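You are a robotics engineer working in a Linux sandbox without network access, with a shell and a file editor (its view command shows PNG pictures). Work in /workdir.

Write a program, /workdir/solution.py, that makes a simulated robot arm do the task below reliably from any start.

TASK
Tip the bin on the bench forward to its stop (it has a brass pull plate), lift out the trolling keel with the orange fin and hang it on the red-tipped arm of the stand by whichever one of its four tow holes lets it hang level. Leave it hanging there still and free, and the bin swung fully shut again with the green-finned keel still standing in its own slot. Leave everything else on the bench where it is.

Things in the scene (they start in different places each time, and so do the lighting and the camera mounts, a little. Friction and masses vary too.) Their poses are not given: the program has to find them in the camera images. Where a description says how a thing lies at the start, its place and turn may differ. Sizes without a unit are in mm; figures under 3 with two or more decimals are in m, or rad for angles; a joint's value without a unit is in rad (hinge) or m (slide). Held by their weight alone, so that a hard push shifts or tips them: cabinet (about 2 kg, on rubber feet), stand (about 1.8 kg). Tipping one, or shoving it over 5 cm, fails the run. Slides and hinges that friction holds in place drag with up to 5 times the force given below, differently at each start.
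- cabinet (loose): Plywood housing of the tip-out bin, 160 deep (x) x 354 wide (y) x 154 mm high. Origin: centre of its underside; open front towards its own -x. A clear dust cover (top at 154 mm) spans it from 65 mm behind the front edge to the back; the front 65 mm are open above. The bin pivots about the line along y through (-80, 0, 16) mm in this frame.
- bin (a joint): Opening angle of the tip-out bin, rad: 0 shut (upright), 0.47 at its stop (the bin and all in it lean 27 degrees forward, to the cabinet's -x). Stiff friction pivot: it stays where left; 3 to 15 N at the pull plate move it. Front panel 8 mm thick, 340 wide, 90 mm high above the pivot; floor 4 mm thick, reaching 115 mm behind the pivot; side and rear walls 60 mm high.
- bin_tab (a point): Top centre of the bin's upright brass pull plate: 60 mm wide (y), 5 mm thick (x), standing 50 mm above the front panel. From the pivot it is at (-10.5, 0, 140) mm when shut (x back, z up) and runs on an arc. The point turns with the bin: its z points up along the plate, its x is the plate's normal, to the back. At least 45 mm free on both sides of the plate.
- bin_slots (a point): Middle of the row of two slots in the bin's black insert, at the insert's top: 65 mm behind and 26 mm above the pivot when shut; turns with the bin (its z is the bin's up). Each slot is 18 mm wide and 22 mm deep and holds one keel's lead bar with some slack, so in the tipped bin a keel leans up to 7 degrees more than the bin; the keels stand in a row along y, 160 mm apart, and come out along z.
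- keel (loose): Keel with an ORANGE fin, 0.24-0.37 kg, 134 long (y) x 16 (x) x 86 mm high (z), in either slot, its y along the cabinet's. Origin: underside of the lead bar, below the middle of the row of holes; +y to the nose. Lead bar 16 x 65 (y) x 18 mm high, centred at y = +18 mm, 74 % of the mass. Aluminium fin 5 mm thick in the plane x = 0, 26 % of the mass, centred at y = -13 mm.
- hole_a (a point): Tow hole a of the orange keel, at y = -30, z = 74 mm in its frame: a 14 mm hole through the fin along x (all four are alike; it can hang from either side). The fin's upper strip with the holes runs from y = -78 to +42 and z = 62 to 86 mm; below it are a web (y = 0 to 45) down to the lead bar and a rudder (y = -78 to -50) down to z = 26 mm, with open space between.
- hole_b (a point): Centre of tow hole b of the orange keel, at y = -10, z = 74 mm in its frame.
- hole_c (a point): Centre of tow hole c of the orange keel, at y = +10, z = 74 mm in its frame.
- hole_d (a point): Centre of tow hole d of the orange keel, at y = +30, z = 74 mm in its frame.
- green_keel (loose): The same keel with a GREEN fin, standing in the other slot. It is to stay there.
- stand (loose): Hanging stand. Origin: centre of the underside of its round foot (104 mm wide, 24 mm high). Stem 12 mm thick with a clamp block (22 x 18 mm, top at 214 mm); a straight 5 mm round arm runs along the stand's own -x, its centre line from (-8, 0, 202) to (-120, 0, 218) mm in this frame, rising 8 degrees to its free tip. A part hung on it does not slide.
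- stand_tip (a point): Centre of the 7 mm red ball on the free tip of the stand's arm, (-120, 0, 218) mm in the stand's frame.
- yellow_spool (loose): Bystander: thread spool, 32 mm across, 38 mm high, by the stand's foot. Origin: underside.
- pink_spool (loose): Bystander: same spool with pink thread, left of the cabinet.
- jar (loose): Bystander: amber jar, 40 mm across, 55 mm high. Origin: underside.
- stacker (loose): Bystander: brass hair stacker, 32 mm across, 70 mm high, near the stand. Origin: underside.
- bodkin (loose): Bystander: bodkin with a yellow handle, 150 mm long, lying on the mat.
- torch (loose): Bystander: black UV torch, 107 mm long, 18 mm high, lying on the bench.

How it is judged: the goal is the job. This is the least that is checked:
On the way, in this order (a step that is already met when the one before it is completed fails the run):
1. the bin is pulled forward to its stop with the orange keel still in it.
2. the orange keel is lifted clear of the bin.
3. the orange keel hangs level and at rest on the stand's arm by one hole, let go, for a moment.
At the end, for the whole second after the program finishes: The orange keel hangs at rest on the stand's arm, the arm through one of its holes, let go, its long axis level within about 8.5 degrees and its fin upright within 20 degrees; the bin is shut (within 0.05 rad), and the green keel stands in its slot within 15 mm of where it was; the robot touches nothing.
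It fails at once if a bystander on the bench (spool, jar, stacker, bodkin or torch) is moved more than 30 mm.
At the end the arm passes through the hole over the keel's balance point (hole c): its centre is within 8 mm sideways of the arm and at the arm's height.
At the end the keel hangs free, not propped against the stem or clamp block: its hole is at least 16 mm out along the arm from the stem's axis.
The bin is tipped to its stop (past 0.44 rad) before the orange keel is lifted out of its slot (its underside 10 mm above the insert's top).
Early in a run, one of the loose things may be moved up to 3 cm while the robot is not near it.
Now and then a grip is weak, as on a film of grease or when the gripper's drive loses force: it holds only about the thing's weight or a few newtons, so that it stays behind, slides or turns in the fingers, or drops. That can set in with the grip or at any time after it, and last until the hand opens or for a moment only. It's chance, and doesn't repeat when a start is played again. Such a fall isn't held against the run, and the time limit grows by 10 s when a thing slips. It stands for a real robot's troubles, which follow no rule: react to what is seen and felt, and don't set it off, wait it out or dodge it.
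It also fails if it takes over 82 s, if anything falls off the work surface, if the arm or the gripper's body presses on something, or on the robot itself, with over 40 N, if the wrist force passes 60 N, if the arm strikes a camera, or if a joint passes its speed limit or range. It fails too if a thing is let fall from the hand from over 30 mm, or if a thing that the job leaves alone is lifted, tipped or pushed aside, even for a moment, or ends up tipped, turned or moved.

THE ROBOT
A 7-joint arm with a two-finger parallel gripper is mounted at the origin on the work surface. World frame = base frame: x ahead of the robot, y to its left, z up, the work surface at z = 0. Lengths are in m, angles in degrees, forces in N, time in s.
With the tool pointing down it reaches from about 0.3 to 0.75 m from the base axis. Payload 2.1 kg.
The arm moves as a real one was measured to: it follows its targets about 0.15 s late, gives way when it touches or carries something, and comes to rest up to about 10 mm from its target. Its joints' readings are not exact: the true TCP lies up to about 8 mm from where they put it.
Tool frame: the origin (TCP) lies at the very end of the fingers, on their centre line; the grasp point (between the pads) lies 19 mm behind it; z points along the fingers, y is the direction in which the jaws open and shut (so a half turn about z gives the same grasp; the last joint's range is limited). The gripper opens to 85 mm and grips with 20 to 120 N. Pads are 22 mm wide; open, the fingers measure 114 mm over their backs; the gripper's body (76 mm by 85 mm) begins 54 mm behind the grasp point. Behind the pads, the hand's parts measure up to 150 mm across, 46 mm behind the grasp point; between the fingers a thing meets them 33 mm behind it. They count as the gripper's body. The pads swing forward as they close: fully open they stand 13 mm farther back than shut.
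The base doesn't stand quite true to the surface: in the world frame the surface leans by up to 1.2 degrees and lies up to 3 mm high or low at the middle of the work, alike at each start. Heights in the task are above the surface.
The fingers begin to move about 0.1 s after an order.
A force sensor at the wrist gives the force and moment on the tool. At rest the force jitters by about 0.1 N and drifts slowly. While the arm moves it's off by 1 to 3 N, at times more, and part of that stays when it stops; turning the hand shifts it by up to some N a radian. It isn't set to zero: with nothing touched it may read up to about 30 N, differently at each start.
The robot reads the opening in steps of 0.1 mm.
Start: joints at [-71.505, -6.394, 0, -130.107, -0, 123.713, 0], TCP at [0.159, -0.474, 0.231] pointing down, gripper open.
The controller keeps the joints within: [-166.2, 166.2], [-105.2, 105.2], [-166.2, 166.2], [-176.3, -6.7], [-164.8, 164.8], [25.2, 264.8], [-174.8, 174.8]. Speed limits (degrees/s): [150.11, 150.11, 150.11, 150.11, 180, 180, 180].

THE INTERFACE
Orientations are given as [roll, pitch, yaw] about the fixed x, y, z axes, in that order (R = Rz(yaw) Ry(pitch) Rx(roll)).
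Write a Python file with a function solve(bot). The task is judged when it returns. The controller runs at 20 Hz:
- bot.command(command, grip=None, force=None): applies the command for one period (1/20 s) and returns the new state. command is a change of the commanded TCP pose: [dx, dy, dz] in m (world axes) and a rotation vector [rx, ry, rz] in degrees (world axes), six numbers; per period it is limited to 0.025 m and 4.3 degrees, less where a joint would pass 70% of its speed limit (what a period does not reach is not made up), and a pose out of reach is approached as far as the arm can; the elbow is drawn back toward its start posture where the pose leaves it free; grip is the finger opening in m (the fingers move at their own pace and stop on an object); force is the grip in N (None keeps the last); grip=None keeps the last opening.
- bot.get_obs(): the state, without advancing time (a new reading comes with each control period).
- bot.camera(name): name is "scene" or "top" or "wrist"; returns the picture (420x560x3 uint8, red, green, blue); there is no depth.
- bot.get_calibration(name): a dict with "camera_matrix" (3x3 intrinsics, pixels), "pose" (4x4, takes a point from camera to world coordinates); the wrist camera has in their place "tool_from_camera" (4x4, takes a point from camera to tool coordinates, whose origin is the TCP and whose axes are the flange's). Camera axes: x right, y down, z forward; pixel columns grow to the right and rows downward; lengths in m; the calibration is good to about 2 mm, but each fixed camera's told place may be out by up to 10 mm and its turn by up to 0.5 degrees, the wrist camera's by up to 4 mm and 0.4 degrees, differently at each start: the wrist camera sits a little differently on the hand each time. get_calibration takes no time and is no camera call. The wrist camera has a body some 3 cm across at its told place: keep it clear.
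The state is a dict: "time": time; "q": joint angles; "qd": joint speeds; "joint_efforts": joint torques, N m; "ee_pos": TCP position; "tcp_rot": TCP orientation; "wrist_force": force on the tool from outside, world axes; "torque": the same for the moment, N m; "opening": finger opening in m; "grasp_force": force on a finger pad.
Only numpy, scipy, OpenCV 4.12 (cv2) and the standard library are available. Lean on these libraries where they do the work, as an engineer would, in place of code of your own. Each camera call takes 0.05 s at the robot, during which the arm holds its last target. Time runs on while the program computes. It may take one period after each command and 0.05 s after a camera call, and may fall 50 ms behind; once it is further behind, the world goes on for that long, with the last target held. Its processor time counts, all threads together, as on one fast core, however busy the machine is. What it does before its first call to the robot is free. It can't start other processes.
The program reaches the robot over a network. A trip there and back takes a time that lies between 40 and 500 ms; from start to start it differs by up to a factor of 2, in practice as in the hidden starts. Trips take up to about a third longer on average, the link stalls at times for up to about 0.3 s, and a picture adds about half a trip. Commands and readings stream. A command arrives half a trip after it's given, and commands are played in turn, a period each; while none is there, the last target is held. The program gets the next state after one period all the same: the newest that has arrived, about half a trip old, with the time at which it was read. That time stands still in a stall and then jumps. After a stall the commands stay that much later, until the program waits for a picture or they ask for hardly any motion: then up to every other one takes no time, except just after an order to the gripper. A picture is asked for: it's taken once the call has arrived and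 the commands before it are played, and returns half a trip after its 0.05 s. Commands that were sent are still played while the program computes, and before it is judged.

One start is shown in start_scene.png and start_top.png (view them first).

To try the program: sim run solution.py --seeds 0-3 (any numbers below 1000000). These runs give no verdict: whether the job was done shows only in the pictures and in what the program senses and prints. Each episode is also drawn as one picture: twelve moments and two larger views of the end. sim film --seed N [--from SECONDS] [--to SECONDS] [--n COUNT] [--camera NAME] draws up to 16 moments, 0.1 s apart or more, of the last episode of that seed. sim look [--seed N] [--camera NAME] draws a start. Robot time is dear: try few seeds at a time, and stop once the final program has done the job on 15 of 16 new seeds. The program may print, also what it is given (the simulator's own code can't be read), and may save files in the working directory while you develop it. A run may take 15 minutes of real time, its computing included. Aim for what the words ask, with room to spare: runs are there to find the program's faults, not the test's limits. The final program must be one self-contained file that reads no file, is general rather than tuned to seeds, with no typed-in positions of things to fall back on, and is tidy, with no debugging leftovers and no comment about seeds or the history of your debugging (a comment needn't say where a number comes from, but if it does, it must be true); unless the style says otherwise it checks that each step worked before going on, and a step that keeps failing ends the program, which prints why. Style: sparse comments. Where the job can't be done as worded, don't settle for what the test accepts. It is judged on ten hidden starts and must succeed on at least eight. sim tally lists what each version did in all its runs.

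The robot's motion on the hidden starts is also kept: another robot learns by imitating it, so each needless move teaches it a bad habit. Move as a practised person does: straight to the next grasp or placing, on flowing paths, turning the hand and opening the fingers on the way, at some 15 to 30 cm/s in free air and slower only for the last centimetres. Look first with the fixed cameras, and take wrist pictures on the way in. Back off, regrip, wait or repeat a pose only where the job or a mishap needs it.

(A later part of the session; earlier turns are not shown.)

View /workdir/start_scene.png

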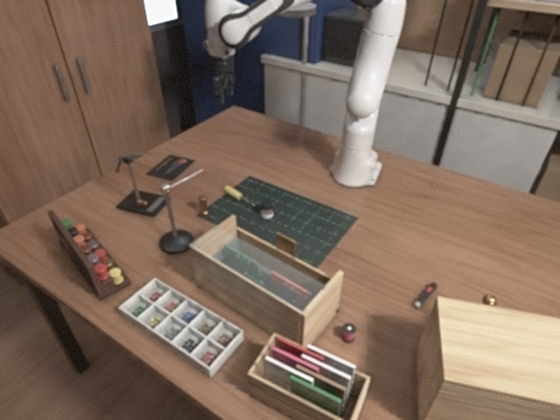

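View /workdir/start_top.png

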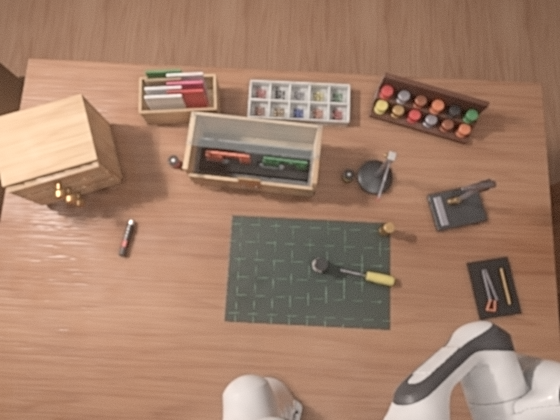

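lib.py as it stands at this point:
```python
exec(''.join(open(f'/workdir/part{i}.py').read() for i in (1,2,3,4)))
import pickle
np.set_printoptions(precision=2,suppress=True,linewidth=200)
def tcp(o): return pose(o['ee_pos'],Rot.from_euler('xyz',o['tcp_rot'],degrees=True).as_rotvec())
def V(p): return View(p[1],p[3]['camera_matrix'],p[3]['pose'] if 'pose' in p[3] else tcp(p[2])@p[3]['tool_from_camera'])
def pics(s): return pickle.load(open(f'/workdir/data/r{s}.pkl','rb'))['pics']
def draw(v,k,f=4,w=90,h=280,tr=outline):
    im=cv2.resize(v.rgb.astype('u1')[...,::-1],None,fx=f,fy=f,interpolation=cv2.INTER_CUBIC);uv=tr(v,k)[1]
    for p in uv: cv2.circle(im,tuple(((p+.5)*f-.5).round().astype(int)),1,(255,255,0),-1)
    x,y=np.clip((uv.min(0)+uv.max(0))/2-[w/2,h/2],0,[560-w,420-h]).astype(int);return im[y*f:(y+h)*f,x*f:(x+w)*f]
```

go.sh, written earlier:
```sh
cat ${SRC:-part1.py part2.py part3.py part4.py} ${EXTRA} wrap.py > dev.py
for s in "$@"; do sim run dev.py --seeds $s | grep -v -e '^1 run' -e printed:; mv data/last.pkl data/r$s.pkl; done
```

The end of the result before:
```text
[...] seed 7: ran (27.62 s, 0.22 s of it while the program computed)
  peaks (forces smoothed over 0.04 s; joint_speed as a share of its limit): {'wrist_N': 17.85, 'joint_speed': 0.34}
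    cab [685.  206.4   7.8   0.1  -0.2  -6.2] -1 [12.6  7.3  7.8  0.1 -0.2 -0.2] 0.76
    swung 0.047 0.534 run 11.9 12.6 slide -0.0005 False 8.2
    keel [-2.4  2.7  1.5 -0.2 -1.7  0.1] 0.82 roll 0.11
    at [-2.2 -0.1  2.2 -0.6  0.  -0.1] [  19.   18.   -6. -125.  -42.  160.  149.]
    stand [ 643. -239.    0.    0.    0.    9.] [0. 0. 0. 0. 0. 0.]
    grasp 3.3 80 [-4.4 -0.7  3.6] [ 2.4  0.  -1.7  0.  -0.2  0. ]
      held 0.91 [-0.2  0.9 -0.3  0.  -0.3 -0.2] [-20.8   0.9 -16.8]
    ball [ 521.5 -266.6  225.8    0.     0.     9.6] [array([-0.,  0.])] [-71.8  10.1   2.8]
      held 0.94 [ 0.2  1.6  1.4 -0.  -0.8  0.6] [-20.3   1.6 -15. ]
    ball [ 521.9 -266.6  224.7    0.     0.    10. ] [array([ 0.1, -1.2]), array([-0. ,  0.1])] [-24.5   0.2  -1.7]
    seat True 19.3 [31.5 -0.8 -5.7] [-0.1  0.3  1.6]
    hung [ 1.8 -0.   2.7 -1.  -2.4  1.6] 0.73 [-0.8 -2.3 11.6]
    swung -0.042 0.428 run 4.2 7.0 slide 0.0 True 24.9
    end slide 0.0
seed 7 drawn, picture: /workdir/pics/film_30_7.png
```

```bash
cd /workdir; cat > t12.py <<'E'
from lib import *
W=[p for p in pics(1) if p[0]=='wrist'];print([round(p[2]['time'],1) for p in W])
ims=[]
g0=inv(GRIP@pose(rotvec=(.26,0,0))@offset(0,0,-13)@HAND)
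for j in(3,):
    p=W[j];v=View(p[1],p[3]['camera_matrix'],p[3]['tool_from_camera'],300)
    for z in(-6,0,6):
        g=pose((0,0,z*MM-apply(g0,HOLE)[2]))@g0
        k,sh=refine_keel(v,[g@GRIP@pose(rotvec=(-t,0,0))@inv(GRIP) for t in(-.04,0,.04)],18,[.003,.003,.0003,.03,.012,.012],held_outline)
        print(z,six(k@pose(HOLE))[:3],(between(g0,k)[3:]*57).round(1),sh);ims.append(draw(v,k,6,60,200,outline))
v=V(W[1]);C=pose([.6008,.1072,.0062],np.radians([-.4,-.2,12.6]));K=bin_frame(C,STOP)@slot(-1)
k,sh=refine_keel(v,[K@pose(rotvec=(0,l,0)) for l in(-.12,-.07,-.02,.04)],45,[.005,.005,.004,.012,.04,.02]);ims.append(draw(v,k,4,90,300))
ims.append(cv2.resize(W[-2][1][60:360,220:340,::-1],None,fx=4,fy=4))
cv2.imwrite('t.png',np.hstack(ims))
E
python3 t12.py
```

View /workdir/t.png

```text
[3.6, 10.0, 14.9, 16.3, 17.8, 20.7, 21.8, 24.4, 25.4, 28.7, 30.2, 32.9, 34.4, 37.1, 43.1]
-6 [-22.4   2.   -6.8] [ 0.  -3.5 -0.1] 0.5727544219675156
0 [-21.4   2.2  -0.1] [ 0.1  2.4 -0.2] 0.6104789954071591
6 [-20.8   2.5   6.7] [ 0.4  2.3 -0. ] 0.5172612819687414
```

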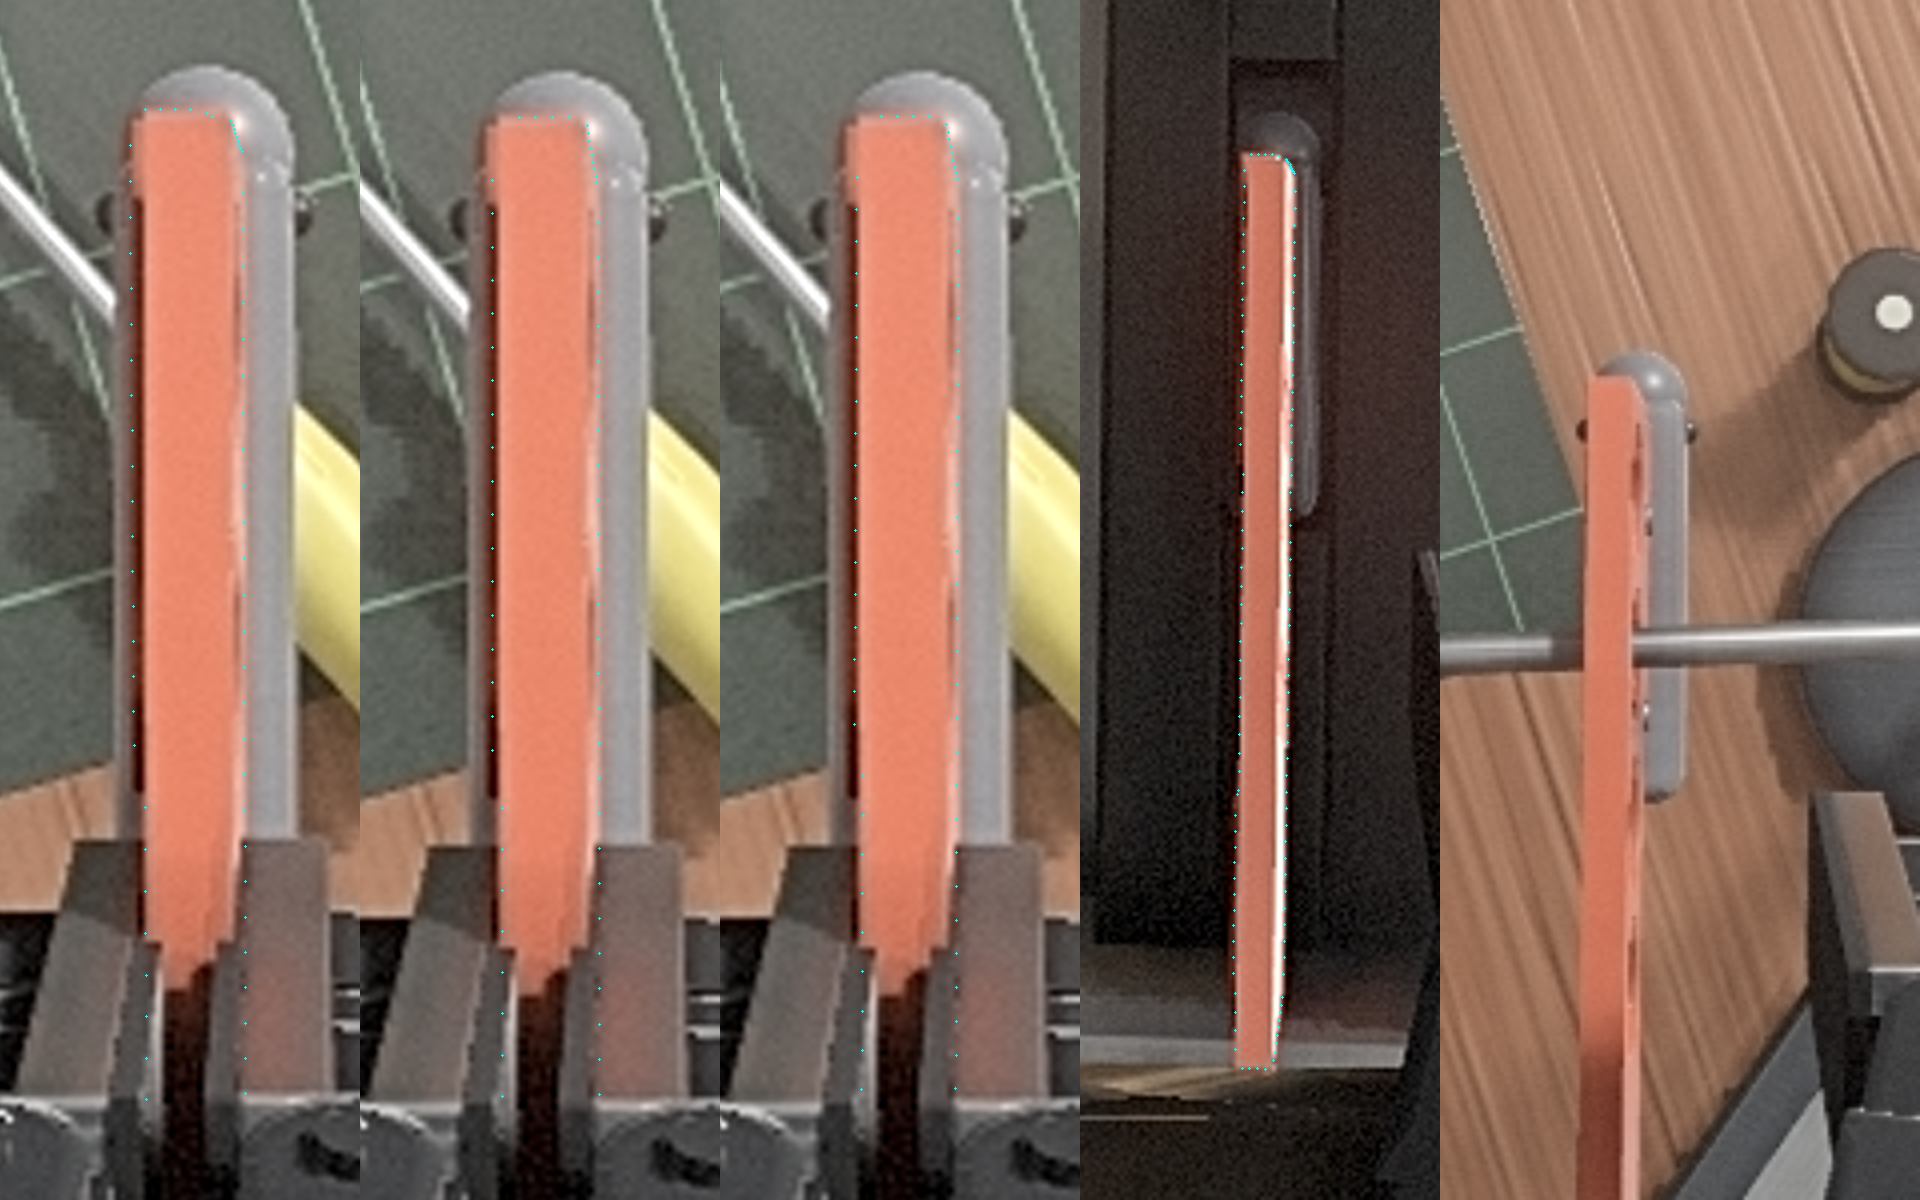

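```bash
cd /workdir && cat part1.py part2.py
```

```bash
cd /workdir && cat part3.py part4.py; cat go.sh wrap.py lib.py sheet.py txt.py
```

```text
"""Tip the bin, hang the orange keel on the stand by its balance hole, and shut the bin."""
import cv2
import numpy as np
from numpy.linalg import inv, norm
from scipy.optimize import least_squares
from scipy.spatial.transform import Rotation as Rot

cv2.setNumThreads(1)
MM = 1e-3
DT = 0.05

PIVOT = np.array([-80, 0, 16]) * MM
STOP = 0.47
ARM_ROOT = np.array([-8, 0, 202]) * MM
ARM_TIP = np.array([-120, 0, 218]) * MM
ARM_SLOPE = 16 / 112
BALL_R = 3.5 * MM

# The fin as boxes: strip, web, rudder. In the pictures the strip stands 2.5 mm off the web's plane.
FIN = np.array([[[0, -78, 62], [5, 42, 86]],
                [[-2.5, 0, 18], [2.5, 45, 62]],
                [[-2.5, -78, 26], [2.5, -50, 62]]]) * MM
HOLES = np.array([[2.5, y, 74] for y in (-30, -10, 10, 30)]) * MM
HOLE, HOLE_R = HOLES[2], 7 * MM
NOSE, NOSE_R = np.array([0, 50.5, 9]) * MM, 8 * MM
TAIL, TAIL_R = np.array([5, -10.7, 17]) * MM, 3 * MM
ORANGE, GREEN = np.float32([1, -1.6, 0.6]), np.float32([-0.7, 1, -0.3])


class Failure(Exception):
    pass


# ---------------------------------------------------------------- geometry

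def pose(p=(0, 0, 0), rotvec=(0, 0, 0)):
    T = np.eye(4)
    T[:3, :3] = cv2.Rodrigues(np.array(rotvec, float))[0]
    T[:3, 3] = p
    return T


def offset(*mm):
    return pose(np.array(mm) * MM)


def apply(T, pts):
    return np.asarray(pts) @ T[:3, :3].T + T[:3, 3]


def between(A, B):
    """Shift and turn, in world axes, from pose A to pose B."""
    return np.r_[B[:3, 3] - A[:3, 3], Rot.from_matrix(B[:3, :3] @ A[:3, :3].T).as_rotvec()]


def shifted(A, d):
    B = pose(A[:3, 3] + d[:3], d[3:])
    B[:3, :3] = B[:3, :3] @ A[:3, :3]
    return B


def heading(T):
    return np.arctan2(T[1, 0], T[0, 0])


def bin_frame(cabinet, angle):
    return cabinet @ pose(PIVOT, (0, -angle, 0))


def slot(side):
    return offset(65, 80 * side + 11, 4)


def nudged(keel, x):
    return keel @ pose(HOLE + x[:3], x[3:6]) @ pose(-HOLE)


# ---------------------------------------------------------------- fixed cameras

class View:
    """A picture with its camera's pose in the world."""

    def __init__(self, image, K, T, last_row=415):
        self.rgb, self.K, self.T = image.astype(np.float32), np.asarray(K), np.asarray(T)
        self.from_world = inv(self.T)
        self.last_row = last_row

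    def project(self, pts):
        p = apply(self.from_world, pts) @ self.K.T
        return p[..., :2] / np.maximum(p[..., 2:], 1e-4)

    def sample(self, uv):
        flat = uv.reshape(-1, uv.shape[-2], 2).astype(np.float32)
        out = cv2.remap(self.rgb, flat, None, cv2.INTER_LINEAR, borderMode=cv2.BORDER_REPLICATE)
        return out.reshape(uv.shape[:-1] + (3,))

    def plan(self, z, step):
        """The work area at height z as seen from straight above, and each cell's place."""
        x, y = np.meshgrid(np.arange(0.25, 0.82, step), np.arange(-0.56, 0.50, step), indexing="ij")
        grid = np.stack([x, y, np.full_like(x, z)], -1)
        return self.sample(self.project(grid)), grid


def find_cabinet(top):
    """Rough cabinet pose and the orange keel's side, from the two fins on the black insert."""
    step = 3 * MM
    rgb, grid = top.plan(0.098, step)
    r, g, b = np.moveaxis(rgb, -1, 0)
    maps = (np.clip((r - g) / (r + 25) - 0.15, 0, 0.25),
            np.clip((g - np.maximum(r, b)) / (g + 25) - 0.05, 0, 0.25),
            np.clip(1 - rgb.max(-1) / 130, 0, 1))
    h, w = r.shape
    best, found = 2e-4, None
    for yaw in np.arange(-36.0, 37, 3):
        M = cv2.getRotationMatrix2D((w / 2, h / 2), yaw, 1)
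        *fins, black = (cv2.blur(cv2.warpAffine(m, M, (w, h), flags=cv2.INTER_LINEAR | cv2.WARP_INVERSE_MAP), (39, 5))
                        for m in maps)
        orange, green = (np.maximum(m - np.maximum(np.roll(m, 7, 0), np.roll(m, -7, 0)), 0) * np.roll(black, 8, 0)
                         for m in fins)
        for side in (1, -1):
            _, value, _, at = cv2.minMaxLoc(np.roll(orange, -27 * side, 1) * np.roll(green, 26 * side, 1))
            if value > best:
                col, row = M @ [at[0] + side / 2, at[1], 1]
                middle = grid[0, 0] * [1, 1, 0] + [row * step, col * step, 0]
                best, found = value, (pose(middle, (0, 0, np.radians(yaw))) @ offset(13, 7, 0), side)
    if found is None:
        raise Failure("the two keels are not to be seen in the top picture")
    return found


def find_stand(top, scene):
    """Rough stand pose, or None: a dark round foot with a thin pale arm over it in both pictures."""
    step = 3 * MM
    rgb, grid = top.plan(0.010, step)
    r, g, b = np.moveaxis(rgb, -1, 0)
    black = np.clip(1.4 - np.abs(r - b) / (0.25 * r + 5), 0, 1) * np.clip((190 - g) / 60, 0, 1)
    rho = np.hypot(*np.mgrid[-24:25, -24:25]) * step
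    disc, ring = (rho > 0.025) & (rho < 0.049), (rho > 0.056) & (rho < 0.066)
    score = cv2.filter2D(black, -1, (disc / disc.sum() - ring / ring.sum()).astype(np.float32))
    yaws = np.radians(np.arange(-60, 60.1, 1.5))
    line = ARM_ROOT + np.linspace(0.05, 1, 16)[:, None] * (ARM_TIP - ARM_ROOT)
    arms = np.stack([apply(pose(rotvec=(0, 0, a)), line) for a in yaws])
    best, found = 3.0, None
    for _ in range(4):
        _, roundness, _, (col, row) = cv2.minMaxLoc(score)
        cv2.circle(score, (col, row), 18, 0, -1)
        foot, support = grid[row, col] * [1, 1, 0], 0
        for view in (top, scene):
            uv = view.project(foot + arms)
            along = uv[:, -1] - uv[:, 0]
            normal = along[:, ::-1] * [1, -1] / norm(along, axis=1, keepdims=True)
            pale = view.sample(uv[:, None] + np.arange(-9, 10)[:, None, None] * normal[:, None, None]) @ [-0.35, 0, 1]
            ridge = np.minimum(pale[:, 3:-3] - pale[:, :-6], pale[:, 3:-3] - pale[:, 6:])
            support = support + np.clip(ridge, -3, 12).mean(-1).max(1)
        if roundness * support.max() > best:
            best, found = roundness * support.max(), pose(foot, (0, 0, yaws[np.argmax(support)]))
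    return found


def cabinet_slide(before, now, cabinet):
    """How far the cabinet has slid along its x between two top pictures, from its rear corners, or None."""
    slides = []
    for y in (-150, 150):
        x, y = np.meshgrid(np.arange(-10, 144), y + np.arange(-50, 51), indexing="ij")
        grid = apply(cabinet, np.stack([x, y, np.full_like(x, 154)], -1) * MM)
        old, new = (cv2.Sobel(cv2.blur(view.sample(view.project(grid))[..., 1], (5, 5)), -1, 0, 1) for view in (before, now))
        _, match, _, (_, row) = cv2.minMaxLoc(cv2.matchTemplate(new, old[55:-55, 12:-12], cv2.TM_CCOEFF_NORMED))
        if match > 0.75:
            slides.append((row - 55) * MM)
    return np.mean(slides) if slides else None


# ---------------------------------------------------------------- wrist camera

def fin_edges():
    """Points along all edges of the fin, with their tangents."""
    pts, tangents = [], []
    for lo, hi in FIN:
        for axis, tangent in enumerate(np.eye(3)):
            n = max(4, int((hi - lo)[axis] / (2.5 * MM)))
            run = (np.arange(n) + 1)[:, None] / (n + 1) * tangent
            for corner in ([0, 0, 0], [0, 1, 0], [0, 0, 1], [0, 1, 1]):
                pts.append(lo + (np.roll(corner, axis) + run) * (hi - lo))
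                tangents.append(np.tile(tangent, (n, 1)))
    a = np.linspace(0, 2 * np.pi, 16, endpoint=False)
    for _, y, z in HOLES:
        for x in FIN[0, :, 0]:
            pts.append(np.c_[x + 0 * a, y + HOLE_R * np.cos(a), z + HOLE_R * np.sin(a)])
            tangents.append(np.c_[0 * a, -np.sin(a), np.cos(a)])
    return np.vstack(pts), np.vstack(tangents)


EDGE_PTS, EDGE_TANGENTS = fin_edges()


def covers(view, keel, uv):
    """Whether the fin of a keel at this pose covers these pixels."""
    M = inv(keel) @ view.T
    eye, d = M[:3, 3], np.c_[uv, np.ones(len(uv))] @ (M[:3, :3] @ inv(view.K)).T
    d[np.abs(d) < 1e-9] = 1e-9
    hit = np.zeros(len(uv), bool)
    for i, (lo, hi) in enumerate(FIN):
        a, b = (lo - eye) / d, (hi - eye) / d
        near, far = np.minimum(a, b).max(1), np.maximum(a, b).min(1)
        solid = near < far
        if i == 0:
            ends = eye + np.stack([near[solid], far[solid]])[..., None] * d[solid]
            solid[solid] = ~(norm(ends[:, :, None, 1:] - HOLES[:, 1:], axis=-1) < HOLE_R).all(0).any(-1)
        hit |= solid
    return hit


def in_picture(view, uv):
    return (uv > 4).all(-1) & (uv < [view.rgb.shape[1] - 5, view.last_row]).all(-1)


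def outline(view, keel):
    """The fin's outline: points in the keel frame, their pixels and their outward normals."""
    uv = view.project(apply(keel, EDGE_PTS))
    along = view.project(apply(keel, EDGE_PTS + MM * EDGE_TANGENTS)) - uv
    length = norm(along, axis=1, keepdims=True)
    normal = along[:, ::-1] * [1, -1] / np.maximum(length, 1e-9)
    probes = np.vstack([uv + k * normal for k in (0.1, -0.1, 2.5, -2.5)])
    plus, minus, far_plus, far_minus = covers(view, keel, probes).reshape(4, -1)
    normal[plus] *= -1
    keep = (plus != minus) & (plus == far_plus) & (minus == far_minus) & (length[:, 0] > 0.15) & in_picture(view, uv)
    return EDGE_PTS[keep], uv[keep], normal[keep]


def tone(rgb, colour):
    """How much of a colour there is, capped so that lit and shaded faces count alike."""
    return np.clip(rgb @ colour, 0, 70)


def best_shift(view, keels, reach):
    """The shift across the line of sight that best lays the fins' outlines on the picture."""
    size, pad = 2 * reach + 1, reach + 4
    score = np.zeros((size, size), np.float32)
    score[reach, reach] = 1
    for keel, colour in keels:
        level = cv2.copyMakeBorder(cv2.blur(tone(view.rgb, colour), (3, 3)), pad, pad, pad, pad, cv2.BORDER_REPLICATE)
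        _, uv, normal = outline(view, keel)
        ends = np.rint(np.hstack([uv - 2 * normal, uv + 2 * normal])).astype(int) + 4
        for (u, v, U, V), n in zip(ends, normal):
            fall = level[v:v + size, u:u + size] - level[V:V + size, U:U + size]
            score += np.clip(fall, -15, 35) * float(1 + 2 * n[1] ** 2)
    shift = np.array(cv2.minMaxLoc(score)[3]) - reach
    depth = apply(view.from_world @ keels[0][0], HOLE)[2]
    return view.T[:3, :2] @ shift * depth / view.K[0, 0]


def find_edges(view, uv, normal, colour, reach):
    """The steepest colour change along each normal: its offset in pixels and its size."""
    if not len(uv):
        return np.zeros((2, 0))
    s = np.arange(-reach - 1.5, reach + 1.6, 0.5)
    profile = view.sample(uv[:, None] + s[:, None] * normal[:, None])
    if reach > 2:
        fall = tone(profile[:, :-4], colour) - tone(profile[:, 4:], colour)
    else:
        fall = norm(profile[:, :-4] - profile[:, 4:], axis=-1) / 1.7
    s = s[2:-2]
    i = np.argmax(fall[:, 1:-1] * (1 - 0.3 * np.abs(s[1:-1]) / reach), 1) + 1
    a, b, c = (fall[np.arange(len(i)), i + k] for k in (-1, 0, 1))
    return s[i] + 0.5 * np.clip(0.5 * (a - c) / np.minimum(a - 2 * b + c, -1e-3), -1, 1), b


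def fit_outlines(place, sigma, reaches, trace=outline):
    """Fit keel outlines to pictures. place(x) lists (view, keel pose, colour); x has the prior spread sigma.
    Returns x and the share of the outline that was found where it should be."""
    x = np.zeros(len(sigma))
    for reach in reaches:
        found, total = [], 0
        for view, keel, colour in place(x):
            pts, uv, normal = trace(view, keel)
            total += (1 + 4 * normal[:, 1] ** 2).sum()
            along, fall = find_edges(view, uv, normal, colour, reach)
            ok = fall > 12
            found.append((pts[ok], (uv + along[:, None] * normal)[ok], normal[ok]))

        def miss(x):
            return np.concatenate([((view.project(apply(keel, pts)) - uv) * normal).sum(1)
                                   for (view, keel, _), (pts, uv, normal) in zip(place(x), found)])

        r = miss(x)
        J = np.stack([(miss(x + 1e-2 * d) - r) / 1e-2 for d in np.diag(sigma)], 1)
        noise, step = 0.2 + 0.15 * reach, np.zeros(len(x))
        for _ in range(8):
            w = 0.3 / (noise ** 2 + (r + J @ step) ** 2)
            step = -np.linalg.solve((J.T * w) @ J + np.eye(len(x)), (J.T * w) @ r + x / sigma)
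        x = x + step * sigma
    weight = 1 + 4 * np.vstack([normal for _, _, normal in found])[:, 1] ** 2
    return x, weight[np.abs(r + J @ step) < 0.8].sum() / max(total, 60)


def refine_cabinet(view, cabinet, side):
    """The cabinet's pose from both fins, each with a little play in its slot."""
    def keels(C, play=np.zeros(4)):
        return [(bin_frame(C, 0) @ slot(s) @ pose((0, dy, 0), (0, lean, 0)), colour)
                for s, colour, dy, lean in zip((side, -side), (ORANGE, GREEN), play[:2], play[2:])]

    start = pose(best_shift(view, keels(cabinet), 85)) @ cabinet

    def moved(x):
        return start @ offset(-15, 0, 60) @ pose(x[:3], x[3:6]) @ offset(15, 0, -60)

    x, share = fit_outlines(lambda x: [(view, *keel) for keel in keels(moved(x), x[6:])],
                            np.array([.006, .006, .005, .008, .004, .05, .001, .001, .02, .02]), (10, 7, 4, 2, 2))
    return moved(x), share


def refine_keel(view, guesses, reach, sigma, trace=outline):
    """The best fit of the orange keel from any of the guesses, and the share of its outline found."""
    fits = []
    for guess in guesses:
        start = pose(best_shift(view, [(guess, ORANGE)], reach)) @ guess
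        x, share = fit_outlines(lambda x: [(view, nudged(start, x), ORANGE)], np.array(sigma), (6, 3, 2, 2), trace)
        fits.append((nudged(start, x), share))
    return max(fits, key=lambda fit: fit[1])


def held_outline(view, keel):
    """The keel as seen from the hand: mainly its ends, as widths say little about its distance."""
    pts, uv, normal = outline(view, keel)
    few = (np.abs(normal[:, 1]) > 0.5) | (np.arange(len(pts)) % 5 == 0)
    forward = np.cross(apply(inv(keel), view.T[:3, 3]) - NOSE, [1, 0, 0])
    a = np.linspace(0.5, np.pi - 0.5, 10)[:, None]
    rim = np.cos(a) * [1, 0, 0] + np.sin(a) * forward / norm(forward)
    corner = np.array([[s * np.sin(a), -np.cos(a), 0] for s in (-1, 1) for a in (0, 0.2, 0.4, 0.6, 0.8)])
    tail = np.where(np.arange(10)[:, None] < 5, TAIL * [-1, 1, 1], TAIL) + TAIL_R * corner
    lead = np.vstack([NOSE + NOSE_R * rim, tail])
    lead_uv = view.project(apply(keel, lead))
    out = view.project(apply(keel, lead + MM * np.vstack([rim, corner]))) - lead_uv
    clear = in_picture(view, lead_uv) & ~covers(view, keel, lead_uv + [1, 0]) & ~covers(view, keel, lead_uv - [1, 0])
    out /= norm(out, axis=1, keepdims=True)
    return [np.vstack([f[few], l[clear]]) for f, l in zip((pts, uv, normal), (lead, lead_uv, out))]


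def find_ball(view, guess, reach):
    """Pixel of the red ball near where a world point is seen, or None."""
    uv = view.project(guess)
    radius = BALL_R * view.K[0, 0] / apply(view.from_world, guess)[2]
    r, g, b = np.moveaxis(view.rgb, -1, 0)
    red = np.clip((r - g - 1.5 * np.abs(g - b)) / (r + 30), 0, 0.3)
    rho = np.hypot(*np.mgrid[-22:23, -22:23])
    disc, ring = rho < 0.9 * radius, (rho > 1.2 * radius) & (rho < 1.7 * radius)
    score = cv2.filter2D(red, -1, (disc / disc.sum() - ring / max(ring.sum(), 1)).astype(np.float32))
    rows, cols = np.indices(score.shape)
    score[np.hypot(cols - uv[0], rows - uv[1]) > reach] = 0
    _, value, _, at = cv2.minMaxLoc(score)
    if value < 0.07:
        return None
    circle = np.array([*at, radius], float)
    a = np.radians(np.arange(55, 306, 6))
    normal = np.c_[np.cos(a), np.sin(a)]
    for span in (3, 2):
        along, _ = find_edges(view, circle[:2] + circle[2] * normal, normal, np.float32([0.5, -1, 0.5]), span)
        rim = circle[:2] + (circle[2] + along[:, None]) * normal
        circle = least_squares(lambda c: np.r_[norm(rim - c[:2], axis=1) - c[2], c[2] - radius],
                               circle, loss="cauchy", f_scale=0.4).x
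    return circle[:2]


def arm_heading(view, ball, yaw):
    """Yaw of the stand, from the two edges of its arm as they run from the ball."""
    yaws = yaw + np.radians(np.arange(-14, 14.1, 0.2))
    line = np.linspace(0.08, 0.8, 30)[:, None] * (ARM_ROOT - ARM_TIP)
    arms = ball + np.stack([apply(pose(rotvec=(0, 0, a)), line) for a in yaws])
    across = np.cross(arms - view.T[:3, 3], arms[:, -1:] - ball)
    across /= norm(across, axis=-1, keepdims=True)
    score = 0
    for s in (-1, 1):
        inner, outer = (view.project(arms + s * d * MM * across) for d in (2, 3.1))
        contrast = np.minimum(norm(view.sample(inner) - view.sample(outer), axis=-1), 60)
        score = score + (contrast * in_picture(view, outer)).sum(1)
    return yaws[np.argmax(score)]


def triangulate(sightings, guess):
    """The point seen at these pixels. The newest sighting counts most; the known height is a weak prior."""
    def miss(p):
        errors = [(view.project(p) - uv) / (0.25 if view is sightings[-1][0] else 1) for view, uv in sightings]
        return np.r_[np.concatenate(errors), (p[2] - guess[2]) / 0.008]

    return least_squares(miss, guess, x_scale=MM).x
```

```text
# ---------------------------------------------------------------- motion

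# The arm's modified DH parameters (a, d, alpha), and its impedance and friction as fitted to logged motion.
LINKS = [(0, .333, 0), (0, 0, -90), (0, .316, 90), (.0825, 0, 90), (-.0825, .384, -90), (0, 0, 90), (.088, 0, 90)]
JOINT_STIFFNESS, FLANGE_STIFFNESS = np.diag([98, 50, 87, 58, 45, 18, 13]), np.repeat([566, 15], 3)
JOINT_DAMPING, FLANGE_DAMPING = np.diag([17, 10, 15, 11.6, 6.7, 2.2, 1.7]), np.repeat([29, 2.6], 3)
FRICTION = np.array([1.2, 1.75, 0.72, 1.15, 1.08, 0.68, 0.48])
FLANGE = (0, 0, -0.174)
LEVER = np.array([1, 1, 1, 0.25, 0.25, 0.25])


def joint_axes(q):
    T, frames = np.eye(4), []
    for (a, d, alpha), angle in zip(LINKS, np.radians(q)):
        T = T @ pose((a, 0, 0), (np.radians(alpha), 0, 0)) @ pose((0, 0, d), (0, 0, angle))
        frames.append(T)
    return np.array(frames)[:, :3, 2], np.array(frames)[:, :3, 3]


def ease(s):
    return 0.5 - 0.5 * np.cos(np.pi * np.clip(s, 0, 1))


class Arm:
    """Follows reference poses, making up for joint friction and sag."""

    def __init__(self, bot):
        self.bot = bot
        self.camera = bot.get_calibration("wrist")
        self.read(bot.get_obs())
        self.ref = self.sent = self.expected = self.tcp
        self.recent = [self.ref] * 3
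        self.friction, self.trim, self.flow = np.zeros(7), np.zeros(6), np.zeros(6)

    def read(self, obs):
        self.obs = obs
        self.tcp = pose(obs["ee_pos"], Rot.from_euler("xyz", obs["tcp_rot"], degrees=True).as_rotvec())
        self.force = np.array(obs["wrist_force"])
        axes, origins = joint_axes(obs["q"])
        self.J, self.J_flange = (np.vstack([np.cross(axes, p - origins).T, axes.T])
                                 for p in apply(self.tcp, [(0, 0, 0), FLANGE]))
        self.velocity = self.J @ np.radians(obs["qd"])

    def expect(self):
        """Advance by a period where an arm without friction would be seen."""
        self.recent = self.recent[1:] + [self.ref]
        self.expected = shifted(self.expected, 0.3 * between(self.expected, self.recent[0]))

    def step(self, ref, grip=None, force=None, servo=True):
        J, Jf = self.J, self.J_flange
        K, D = JOINT_STIFFNESS + (Jf.T * FLANGE_STIFFNESS) @ Jf, JOINT_DAMPING + (Jf.T * FLANGE_DAMPING) @ Jf
        to_joints = J.T @ inv(J @ J.T + 1e-4 * np.eye(6))
        self.flow += 0.5 * (between(self.ref, ref) - self.flow)
        elbow_drift = -0.035 * np.radians(self.obs["q"][2]) * (np.eye(7) - to_joints @ J)[2]
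        turn = to_joints @ self.flow + elbow_drift
        self.friction += 500 * turn * FRICTION
        if servo:
            pace = max(norm(LEVER * between(self.expected, ref)), 0.2 * norm(LEVER * self.velocity))
            error = between(self.tcp, self.expected) / (1 + (pace / 0.007) ** 2)
            self.trim += np.repeat([0.17, 0.035], 3) * error
            self.trim = np.clip(self.trim * LEVER, -0.03, 0.03) / LEVER
        self.friction = np.clip(self.friction, -0.9 * FRICTION, 0.9 * FRICTION)
        lead = J @ np.linalg.solve(K, self.friction + D @ turn / DT) - 0.13 * self.flow / DT
        self.ref = ref
        d = between(self.sent, shifted(ref, lead + self.trim))
        d /= max(1, norm(d[:3]) / 0.024, norm(d[3:]) / 0.07, np.abs(to_joints @ d).max() / 0.085)
        self.sent = shifted(self.sent, d)
        self.read(self.bot.command(np.r_[d[:3], np.degrees(d[3:])], grip=grip, force=force))
        self.expect()

    def move(self, *legs, grip=None, speed=0.22, blend=0.5, arch=0.0, stop=None):
        """Run through the poses in one flowing motion. Returns False if stop() cut it short."""
        origin, last, plan, end, previous = self.ref, self.ref, [], 0, 0
        for target, pace, overlap in zip(legs, np.broadcast_to(speed, len(legs)), np.broadcast_to(blend, len(legs))):
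            d = between(last, target)
            duration = 0.3 + max(norm(d[:3]) / pace, norm(d[3:]) / 0.5)
            begin = end - overlap * min(duration, previous)
            plan.append((d, begin, duration))
            last, end, previous = target, begin + duration, duration
        for t in np.arange(DT, end + DT, DT):
            ref = origin
            for d, begin, duration in plan:
                ref = shifted(ref, d * ease((t - begin) / duration))
            self.step(pose((0, 0, arch * np.sin(np.pi * ease(t / end)))) @ ref, grip)
            if stop and stop():
                return False
        return True

    def settle(self, tolerance, speed, limit=0.8):
        for _ in range(int(limit / DT)):
            if norm(between(self.tcp, self.ref)[:3]) < tolerance and norm(LEVER * self.velocity) < speed:
                break
            self.step(self.ref)

    def fingers(self, opening, force=None):
        """Move the fingers and wait until they stand. Returns their opening."""
        last = self.obs
        for i in range(30):
            self.step(self.ref, opening, force, servo=False)
            if i > 1 and self.obs["time"] > last["time"] and abs(self.obs["opening"] - last["opening"]) < 0.3 * MM:
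                break
            last = self.obs
        return self.obs["opening"]

    def look(self):
        image = self.bot.camera("wrist")
        self.read(self.bot.get_obs())
        self.expect()
        self.expect()
        taken_at = shifted(self.tcp, -DT * self.velocity)
        return View(image, self.camera["camera_matrix"], taken_at @ self.camera["tool_from_camera"])

    def fixed_view(self, name):
        calibration = self.bot.get_calibration(name)
        return View(self.bot.camera(name), calibration["camera_matrix"], calibration["pose"])


# ---------------------------------------------------------------- the job

# A hand pointing down a thing's -z, its jaws along the thing's x, its camera on the +y side.
HAND = np.array([[0, -1, 0, 0], [-1, 0, 0, 0], [0, 0, -1, 0], [0, 0, 0, 1.0]])
PLATE_OPENING, KEEL_OPENING = 38 * MM, 28 * MM
PLATE_TOP, HOOK_DEPTH = 140 * MM, 16 * MM
PICK_TILT = 0.45
GRIP, GRIP_FORCE = offset(2.5, -13, 75), 80
HANG_DEPTH = 32


LOG = []  #DBG
def log(*a): LOG.append(' '.join(map(str, a)))  #DBG
def six(T): return np.r_[T[:3, 3] * 1e3, Rot.from_matrix(T[:3, :3]).as_rotvec(degrees=True)].round(1)  #DBG
def refine_grasp(view, grasp):
    """The keel's pose in the hand, from a view in the tool frame, and whether it has slipped."""
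    found, share = refine_keel(view, [grasp], 15, [.003, .003, .0015, .02, .012, .012], held_outline)
    moved = between(grasp @ pose(HOLE), found @ pose(HOLE))
    print('  held', round(share, 2), (moved * np.repeat([1e3, 57.3], 3)).round(1), six(found @ pose(HOLE))[:3])  #DBG
    if share > 0.65 and (np.abs(moved[[0, 2, 4]]) < [3.5 * MM, 2.5 * MM, 0.045]).all():
        return found, False
    guesses = [pose((0, 0, drop)) @ grasp @ GRIP @ pose(rotvec=(-turn, 0, 0)) @ inv(GRIP)
               for turn in np.arange(-0.07, 0.7, 0.07) for drop in (0, 0.006, 0.012)]
    other, other_share = refine_keel(view, guesses, 15, [.003, .003, .002, .03, .012, .012], held_outline)
    print('  slipped', round(other_share, 2), six(inv(grasp @ pose(HOLE)) @ other @ pose(HOLE)))  #DBG
    if max(share, other_share) < 0.4:
        raise Failure("cannot make out how the keel lies in the fingers")
    return (other, True) if other_share > share + 0.12 else (found, False)


class Job:
    def __init__(self, bot):
        self.arm = arm = Arm(bot)
        top, scene = arm.fixed_view("top"), arm.fixed_view("scene")
        self.cabinet, self.side = find_cabinet(top)
        self.stand = find_stand(top, scene)
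        if self.stand is None:
            raise Failure("the stand is not to be seen")
        self.exit = []

    def locate_cabinet(self):
        arm = self.arm
        for arch in (0.035, 0, 0):
            arm.move(bin_frame(self.cabinet, 0) @ offset(-15, 0, 215) @ pose(rotvec=(0, -0.2, 0)) @ HAND,
                     grip=PLATE_OPENING, speed=0.25, arch=arch)
            self.top = arm.fixed_view("top")
            arm.settle(0.01, 0.03)
            c0 = self.cabinet  #DBG
            self.cabinet, share = refine_cabinet(arm.look(), self.cabinet, self.side)
            print('cab', six(self.cabinet), self.side, six(inv(c0) @ self.cabinet), round(share, 2))  #DBG
            if share > 0.42:
                self.placed, self.slide = self.cabinet, 0
                return
        raise Failure("the keels are not where the top picture put them")

    def follow_cabinet(self):
        """Update the cabinet's pose in case it has slid. Returns the change."""
        slide = cabinet_slide(self.top, self.arm.fixed_view("top"), self.placed)
        log('      slide', slide)  #DBG
        if slide is None:
            return 0
        if abs(slide) > 42 * MM:
            raise Failure("the bin's pivot is so stiff that the cabinet slides instead")
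        change, self.slide, self.cabinet = slide - self.slide, slide, self.placed @ pose((slide, 0, 0))
        return change

    def swing(self, way):
        """Drive the plate with one open finger to the end of its travel: way is +1 to open, -1 to shut."""
        arm = self.arm
        start, tilt = (0, 0.2) if way > 0 else (STOP, 0.03)
        face, pad = (-10.5 + 2.5 * way) * MM, np.array([0, -way * PLATE_OPENING / 2, 0])

        def hand(travel, press=0.0):
            angle = start + way * travel
            tip = face + way * HOOK_DEPTH * max(0, way * (tilt - angle)), 0, PLATE_TOP - HOOK_DEPTH - press
            return bin_frame(self.cabinet, angle) @ pose(tip, (0, angle - tilt, 0)) @ HAND @ pose(-pad)

        def travel():
            """How far the pad's face has driven the plate."""
            x, _, z = apply(inv(bin_frame(self.cabinet, 0)) @ arm.tcp, pad - np.arange(40)[:, None] * [0, 0, MM]).T
            radius = np.hypot(x, z)
            return np.max(way * (np.arctan2(-x, z) + face / radius - start)[radius <= max(PLATE_TOP, radius[0])])

        arm.move(hand(-0.1, -0.05), hand(-0.1), speed=(0.24, 0.13), grip=PLATE_OPENING)
        arm.settle(0.01, 0.05)
        s, rate, zero, history, checked = -0.1, 0, arm.force, [], 12
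        done, resistance, press, touch = travel(), 0, 0, 0
        for i in range(200):
            rate = min(rate + 0.1, np.interp(done, (0.05, 0.1, 0.22, 0.36), (0.42 - 0.08 * way, 0.5, 0.5, 0.18)))
            s += rate * DT
            # Leaning on the plate keeps the cabinet from sliding.
            lean = np.interp(start + way * done, (0.1, 0.42), (1, 0.5) if way > 0 else (0.5, 0))
            press += 0.6 * (lean * (np.interp(s, (-0.04, 0.15), (0, 11)) + 0.6 * np.clip(resistance, 0, 15)) * MM - press)
            arm.step(hand(s, press), servo=False)
            done = travel()
            if resistance < 3:
                touch = min(done, 0.07)
            normal = bin_frame(self.cabinet, start + way * done)[:3, 0]
            resistance, speed = way * (arm.force - zero) @ normal, -way * arm.velocity[:3] @ normal
            history.append((done, resistance))
            running = [f for d, f in history if done - 0.2 < d < done - 0.03]
            if i % 3 == 0 or done > .44: log('   ', round(s, 3), round(done, 3), round(resistance, 1), round(speed * 1e3), ((arm.force - zero) @ self.cabinet[:3, :3]).round(1), (apply(inv(hand(done)), arm.tcp[:3, 3]) * 1e3).round(1))  #DBG
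            # A stiff pivot hides the stop, as the cabinet gives way first: then the travel since the touch tells.
            stalled = done > STOP - 0.08 and running and resistance > np.median(running) + 2.5 and speed < 0.008
            if stalled or done > touch + STOP + 0.015 or (resistance > 8.5 and i > checked + 16):
                slid = -way * self.follow_cabinet() / PLATE_TOP if resistance > 6 else 0
                s, done, checked = s - slid, travel(), i
                if done > touch + STOP - (0.025 if slid > 0.015 else 0) or (stalled and slid < 0.015):
                    break
            if resistance > 26:
                raise Failure("the bin is jammed")
        else:
            raise Failure("the bin does not reach the end of its travel")
        print('swung', round(touch, 3), round(done, 3), 'run', round(np.median([f for d, f in history if .1 < d < .35]), 1), round(resistance, 1), 'slide', self.slide, stalled, round(arm.obs['time'], 1))  #DBG
        self.exit = [hand(min(done, STOP + 0.05) - 0.09)]

    def pick(self):
        """Grip the orange keel's strip beside its balance hole."""
        arm = self.arm
        keel = bin_frame(self.cabinet, STOP) @ slot(self.side)
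        # Rolling the hand in the fin's plane keeps the wrist from lining up with the forearm.
        bearing = np.arctan2(keel[1, 3], keel[0, 3]) - heading(self.cabinet)
        roll = max(0, np.interp(norm(keel[:2, 3]), (0.56, 0.7), (0.36, 0.2)) - 0.39 * abs(np.sin(bearing)))
        grip = GRIP @ pose(rotvec=(-np.copysign(roll, bearing), 0, 0)) @ offset(0, 0, -13) @ HAND

        def as_gripped(keel):
            """The fingers will turn the keel about its foot into their own plane."""
            return keel @ pose(rotvec=(0, np.arctan2(*(inv(keel) @ bin_frame(self.cabinet, PICK_TILT))[[0, 2], 2]), 0))

        lookout = as_gripped(keel) @ offset(-8, 0, 70) @ grip
        if self.exit:
            arm.move(self.exit[0], offset(0, 20 * self.side, 40) @ self.exit[0], lookout,
                     speed=(0.3, 0.2, 0.22), blend=(0, 0.5, 0.45))
        else:
            arm.move(lookout, grip=PLATE_OPENING)
        self.exit = []
        guesses = [keel @ pose(rotvec=(0, lean, 0)) for lean in (-0.12, -0.07, -0.02, 0.04)]
        for _ in range(3):
            arm.settle(0.01, 0.02)
            found, share = refine_keel(arm.look(), guesses, 45, [.005, .005, .004, .012, .04, .02])
            print('keel', six(inv(keel) @ found), round(share, 2), 'roll', round(np.copysign(roll, bearing), 2))  #DBG
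            if share > 0.5:
                break
        else:
            raise Failure("the orange keel is not standing in its slot")
        keel = as_gripped(found)
        arm.move(keel @ offset(0, 0, 35) @ grip, keel @ grip, speed=(0.15, 0.11), blend=0.7, grip=KEEL_OPENING)
        arm.settle(0.004, 0.025, 0.4)
        f0 = arm.force  #DBG
        print('at', six(inv(arm.ref) @ arm.tcp), arm.obs['q'].round())  #DBG
        arm.step(arm.ref, 0, GRIP_FORCE)
        stand = find_stand(arm.fixed_view("top"), arm.fixed_view("scene"))
        print('stand', six(self.stand), stand is not None and six(inv(self.stand) @ stand))  #DBG
        if stand is not None and norm((stand - self.stand)[:3, 3]) < 0.06:
            self.stand = stand
        opening = arm.fingers(0, GRIP_FORCE)
        self.grasp = shifted(inv(grip), between(inv(grip), inv(arm.tcp) @ keel) * [1, 0, 1, 0, 1, 0])
        print('grasp', round(opening * 1e3, 1), round(arm.obs['grasp_force']), (arm.force - f0).round(1), six(self.grasp @ grip))  #DBG
        return 1.5 * MM < opening < 7 * MM

    def dropped(self):
        return self.arm.obs["opening"] < 1.5 * MM

    def on_arm(self, x, y=0, z=0):
        """The hand pose that puts the hole x mm along the stand's arm from the ball, and (y, z) mm off it."""
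        return self.ball @ offset(x, y, z - ARM_SLOPE * x) @ pose(-HOLE) @ inv(self.held)

    def hole(self):
        """Where the hole is, in the terms of on_arm."""
        x, y, z = apply(inv(self.ball) @ self.arm.tcp @ self.held, HOLE) / MM
        return np.array([x, y, z + ARM_SLOPE * x])

    def carry(self):
        arm = self.arm
        self.held = self.grasp
        self.ball = pose((0, 0, self.cabinet[2, 3])) @ self.stand @ pose(ARM_TIP)
        out = pose(bin_frame(self.cabinet, STOP)[:3, 2] * 0.06) @ arm.tcp
        above = self.cabinet @ offset(-85, 75 * self.side + 11, 180) @ inv(self.held)
        return arm.move(out, above, self.on_arm(-75, 80, 25), self.on_arm(-75, 0, 4),
                        speed=(0.12, 0.22, 0.26, 0.2), blend=(0, 0.55, 0.4, 0.7), stop=self.dropped)

    def sight(self, sightings):
        """Measure the keel in the fingers and the ball from one wrist picture."""
        arm = self.arm
        arm.settle(0.01, 0.012)
        view = arm.look()
        if self.dropped():
            return False
        above_fingers = View(view.rgb, view.K, arm.camera["tool_from_camera"], last_row=250)
        self.held, slipped = refine_grasp(above_fingers, self.grasp)
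        if slipped:
            self.grasp = self.held
        uv = find_ball(view, self.ball[:3, 3], 40 if sightings else 140)
        if uv is None:
            raise Failure("the red ball is not in the wrist picture")
        sightings.append((view, uv))
        ball = triangulate(sightings, self.ball[:3, 3])
        self.ball = pose(ball, (0, 0, arm_heading(view, ball, heading(self.ball))))
        print('ball', six(self.ball), [(v.project(ball) - u).round(1) for v, u in sightings], self.hole().round(1))  #DBG
        return True

    def thread(self, aim):
        """Feed the hole over the ball, aiming (y, z) mm off it, and lower it on to the arm.
        Returns whether the arm bears the keel, and the force felt in the stand's axes."""
        arm = self.arm
        zero, x, sink, rate = arm.force, self.hole()[0], 0, 0
        rest = between(self.on_arm(x, *aim), arm.ref)
        for i in range(160):
            depth, *aside = self.hole() - [0, *aim]
            felt = (arm.force - zero) @ self.ball[:3, :3]
            if i % 3 == 0: log('   ', self.hole().round(1), felt.round(1))  #DBG
            if depth > HANG_DEPTH - 8 and felt[2] > 1.4:
                return True, felt
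            if felt[0] < (-2.2 if depth < 6 else -3.5) or (sink > 10 and aside[1] < -10) or self.dropped():
                break
            wanted = np.interp(norm(aside) - 0.25 * max(0, -10 - x), (1.3, 2.6), (32, 0)) if x < -4 else 50
            rate = min(rate + 8, max(rate - 12, wanted), 5 * (HANG_DEPTH - x))
            x, rest = x + rate * DT, rest * 0.7
            sink = min(12, sink + 20 * DT * (x > HANG_DEPTH - 6))
            arm.step(shifted(self.on_arm(x, aim[0], aim[1] - sink), rest))
        return False, felt

    def hang(self):
        """Returns False if the keel was dropped."""
        arm, aim = self.arm, np.zeros(2)
        for search in (3.5, -3.5, 7, -7, 10.5, 0):
            sightings = []
            if not self.sight(sightings):
                return False
            if norm(self.hole()[1:]) > 20:
                arm.move(self.on_arm(-70))
                sightings = []
                if not self.sight(sightings):
                    return False
            if not (arm.move(self.on_arm(-24, *aim), speed=0.12, stop=self.dropped) and self.sight(sightings)):
                return False
            seated, felt = self.thread(aim)
            print('seat', seated, round(arm.obs['time'], 1), self.hole().round(1), felt.round(1))  #DBG
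            if seated:
                return True
            # A ball that met the hole's rim pushes toward where the hole belongs.
            depth = self.hole()[0]
            back = self.on_arm(depth - 8, *aim), self.on_arm(-65, *aim)
            aim = aim + 3 * felt[1:] / norm(felt[1:]) if norm(felt[1:]) > 1.5 and depth < 6 else np.array([0, search])
            if self.dropped() or not arm.move(*back, speed=(0.1, 0.07), stop=self.dropped):
                return False
        raise Failure("the stand's arm does not go through the hole")

    def let_go(self):
        arm = self.arm
        keel = arm.tcp @ self.held
        for _ in range(20):
            arm.step(arm.ref, KEEL_OPENING, servo=False)
            if arm.obs["opening"] > 12 * MM:
                break
        arm.move(offset(0, 0, 55) @ arm.ref, grip=PLATE_OPENING)
        found, share = refine_keel(arm.look(), [keel], 30, [.004, .004, .002, .08, .1, .1])
        print('hung', six(inv(keel @ pose(HOLE)) @ found @ pose(HOLE)), round(share, 2), six(found)[3:])  #DBG
        if share < 0.25:
            raise Failure("the keel is not seen hanging on the arm")

    def run(self):
        self.locate_cabinet()
        self.swing(+1)
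        for _ in range(4):
            if self.pick() and self.carry() and self.hang():
                break
            print("lost the keel", round(self.arm.obs['time'], 1))
            self.arm.fingers(PLATE_OPENING)
        else:
            raise Failure("the keel keeps slipping out of the fingers")
        self.let_go()
        self.swing(-1)
        self.arm.move(self.exit[0], offset(0, 0, 65) @ self.exit[0], speed=(0.3, 0.18))
        self.arm.settle(.01, .02); self.arm.look(); self.follow_cabinet(); print('end slide', self.slide)  #DBG


def solve(bot):
    try:
        Job(bot).run()
    except Failure as why:
        print("Stopped:", why)
cat ${SRC:-part1.py part2.py part3.py part4.py} ${EXTRA} wrap.py > dev.py
for s in "$@"; do sim run dev.py --seeds $s | grep -v -e '^1 run' -e printed:; mv data/last.pkl data/r$s.pkl; done


_solve = solve
def solve(bot):
    import pickle, time, traceback, zlib
    class Rec:
        log=[];pics=[]
        def __getattr__(s,k): return getattr(bot,k)
        def command(s,d,grip=None,force=None):
            o=bot.command(d,grip=grip,force=force);s.log.append((np.array(d),grip,o));return o
        def camera(s,n):
            im=bot.camera(n);s.pics.append((n,im,bot.get_obs(),bot.get_calibration(n),len(s.log)));return im
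    r=Rec();np.set_printoptions(suppress=True,linewidth=200)
    try: _solve(r)
    except Exception: print(traceback.format_exc())
    pickle.dump(dict(txt=globals().get("LOG"),log=r.log,pics=r.pics),open('/workdir/data/last.pkl','wb'))
exec(''.join(open(f'/workdir/part{i}.py').read() for i in (1,2,3,4)))
import pickle
np.set_printoptions(precision=2,suppress=True,linewidth=200)
def tcp(o): return pose(o['ee_pos'],Rot.from_euler('xyz',o['tcp_rot'],degrees=True).as_rotvec())
def V(p): return View(p[1],p[3]['camera_matrix'],p[3]['pose'] if 'pose' in p[3] else tcp(p[2])@p[3]['tool_from_camera'])
def pics(s): return pickle.load(open(f'/workdir/data/r{s}.pkl','rb'))['pics']
def draw(v,k,f=4,w=90,h=280,tr=outline):
    im=cv2.resize(v.rgb.astype('u1')[...,::-1],None,fx=f,fy=f,interpolation=cv2.INTER_CUBIC);uv=tr(v,k)[1]
    for p in uv: cv2.circle(im,tuple(((p+.5)*f-.5).round().astype(int)),1,(255,255,0),-1)
    x,y=np.clip((uv.min(0)+uv.max(0))/2-[w/2,h/2],0,[560-w,420-h]).astype(int);return im[y*f:(y+h)*f,x*f:(x+w)*f]
import pickle,cv2,numpy as np,sys
d=pickle.load(open(f'data/r{sys.argv[1]}.pkl','rb'))
ims=[]
for i,p in enumerate(d['pics']):
    if p[0]!='wrist': continue
    im=p[1][...,::-1].copy();cv2.putText(im,f"{i} t={p[2]['time']:.1f}",(5,20),0,.6,(255,255,255),2);ims.append(im)
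while len(ims)%3: ims.append(ims[0]*0)
cv2.imwrite('t.png',np.vstack([np.hstack(ims[i:i+3]) for i in range(0,len(ims),3)]))
import pickle,sys
print('\n'.join(pickle.load(open(f'data/r{sys.argv[1]}.pkl','rb'))['txt']))
```

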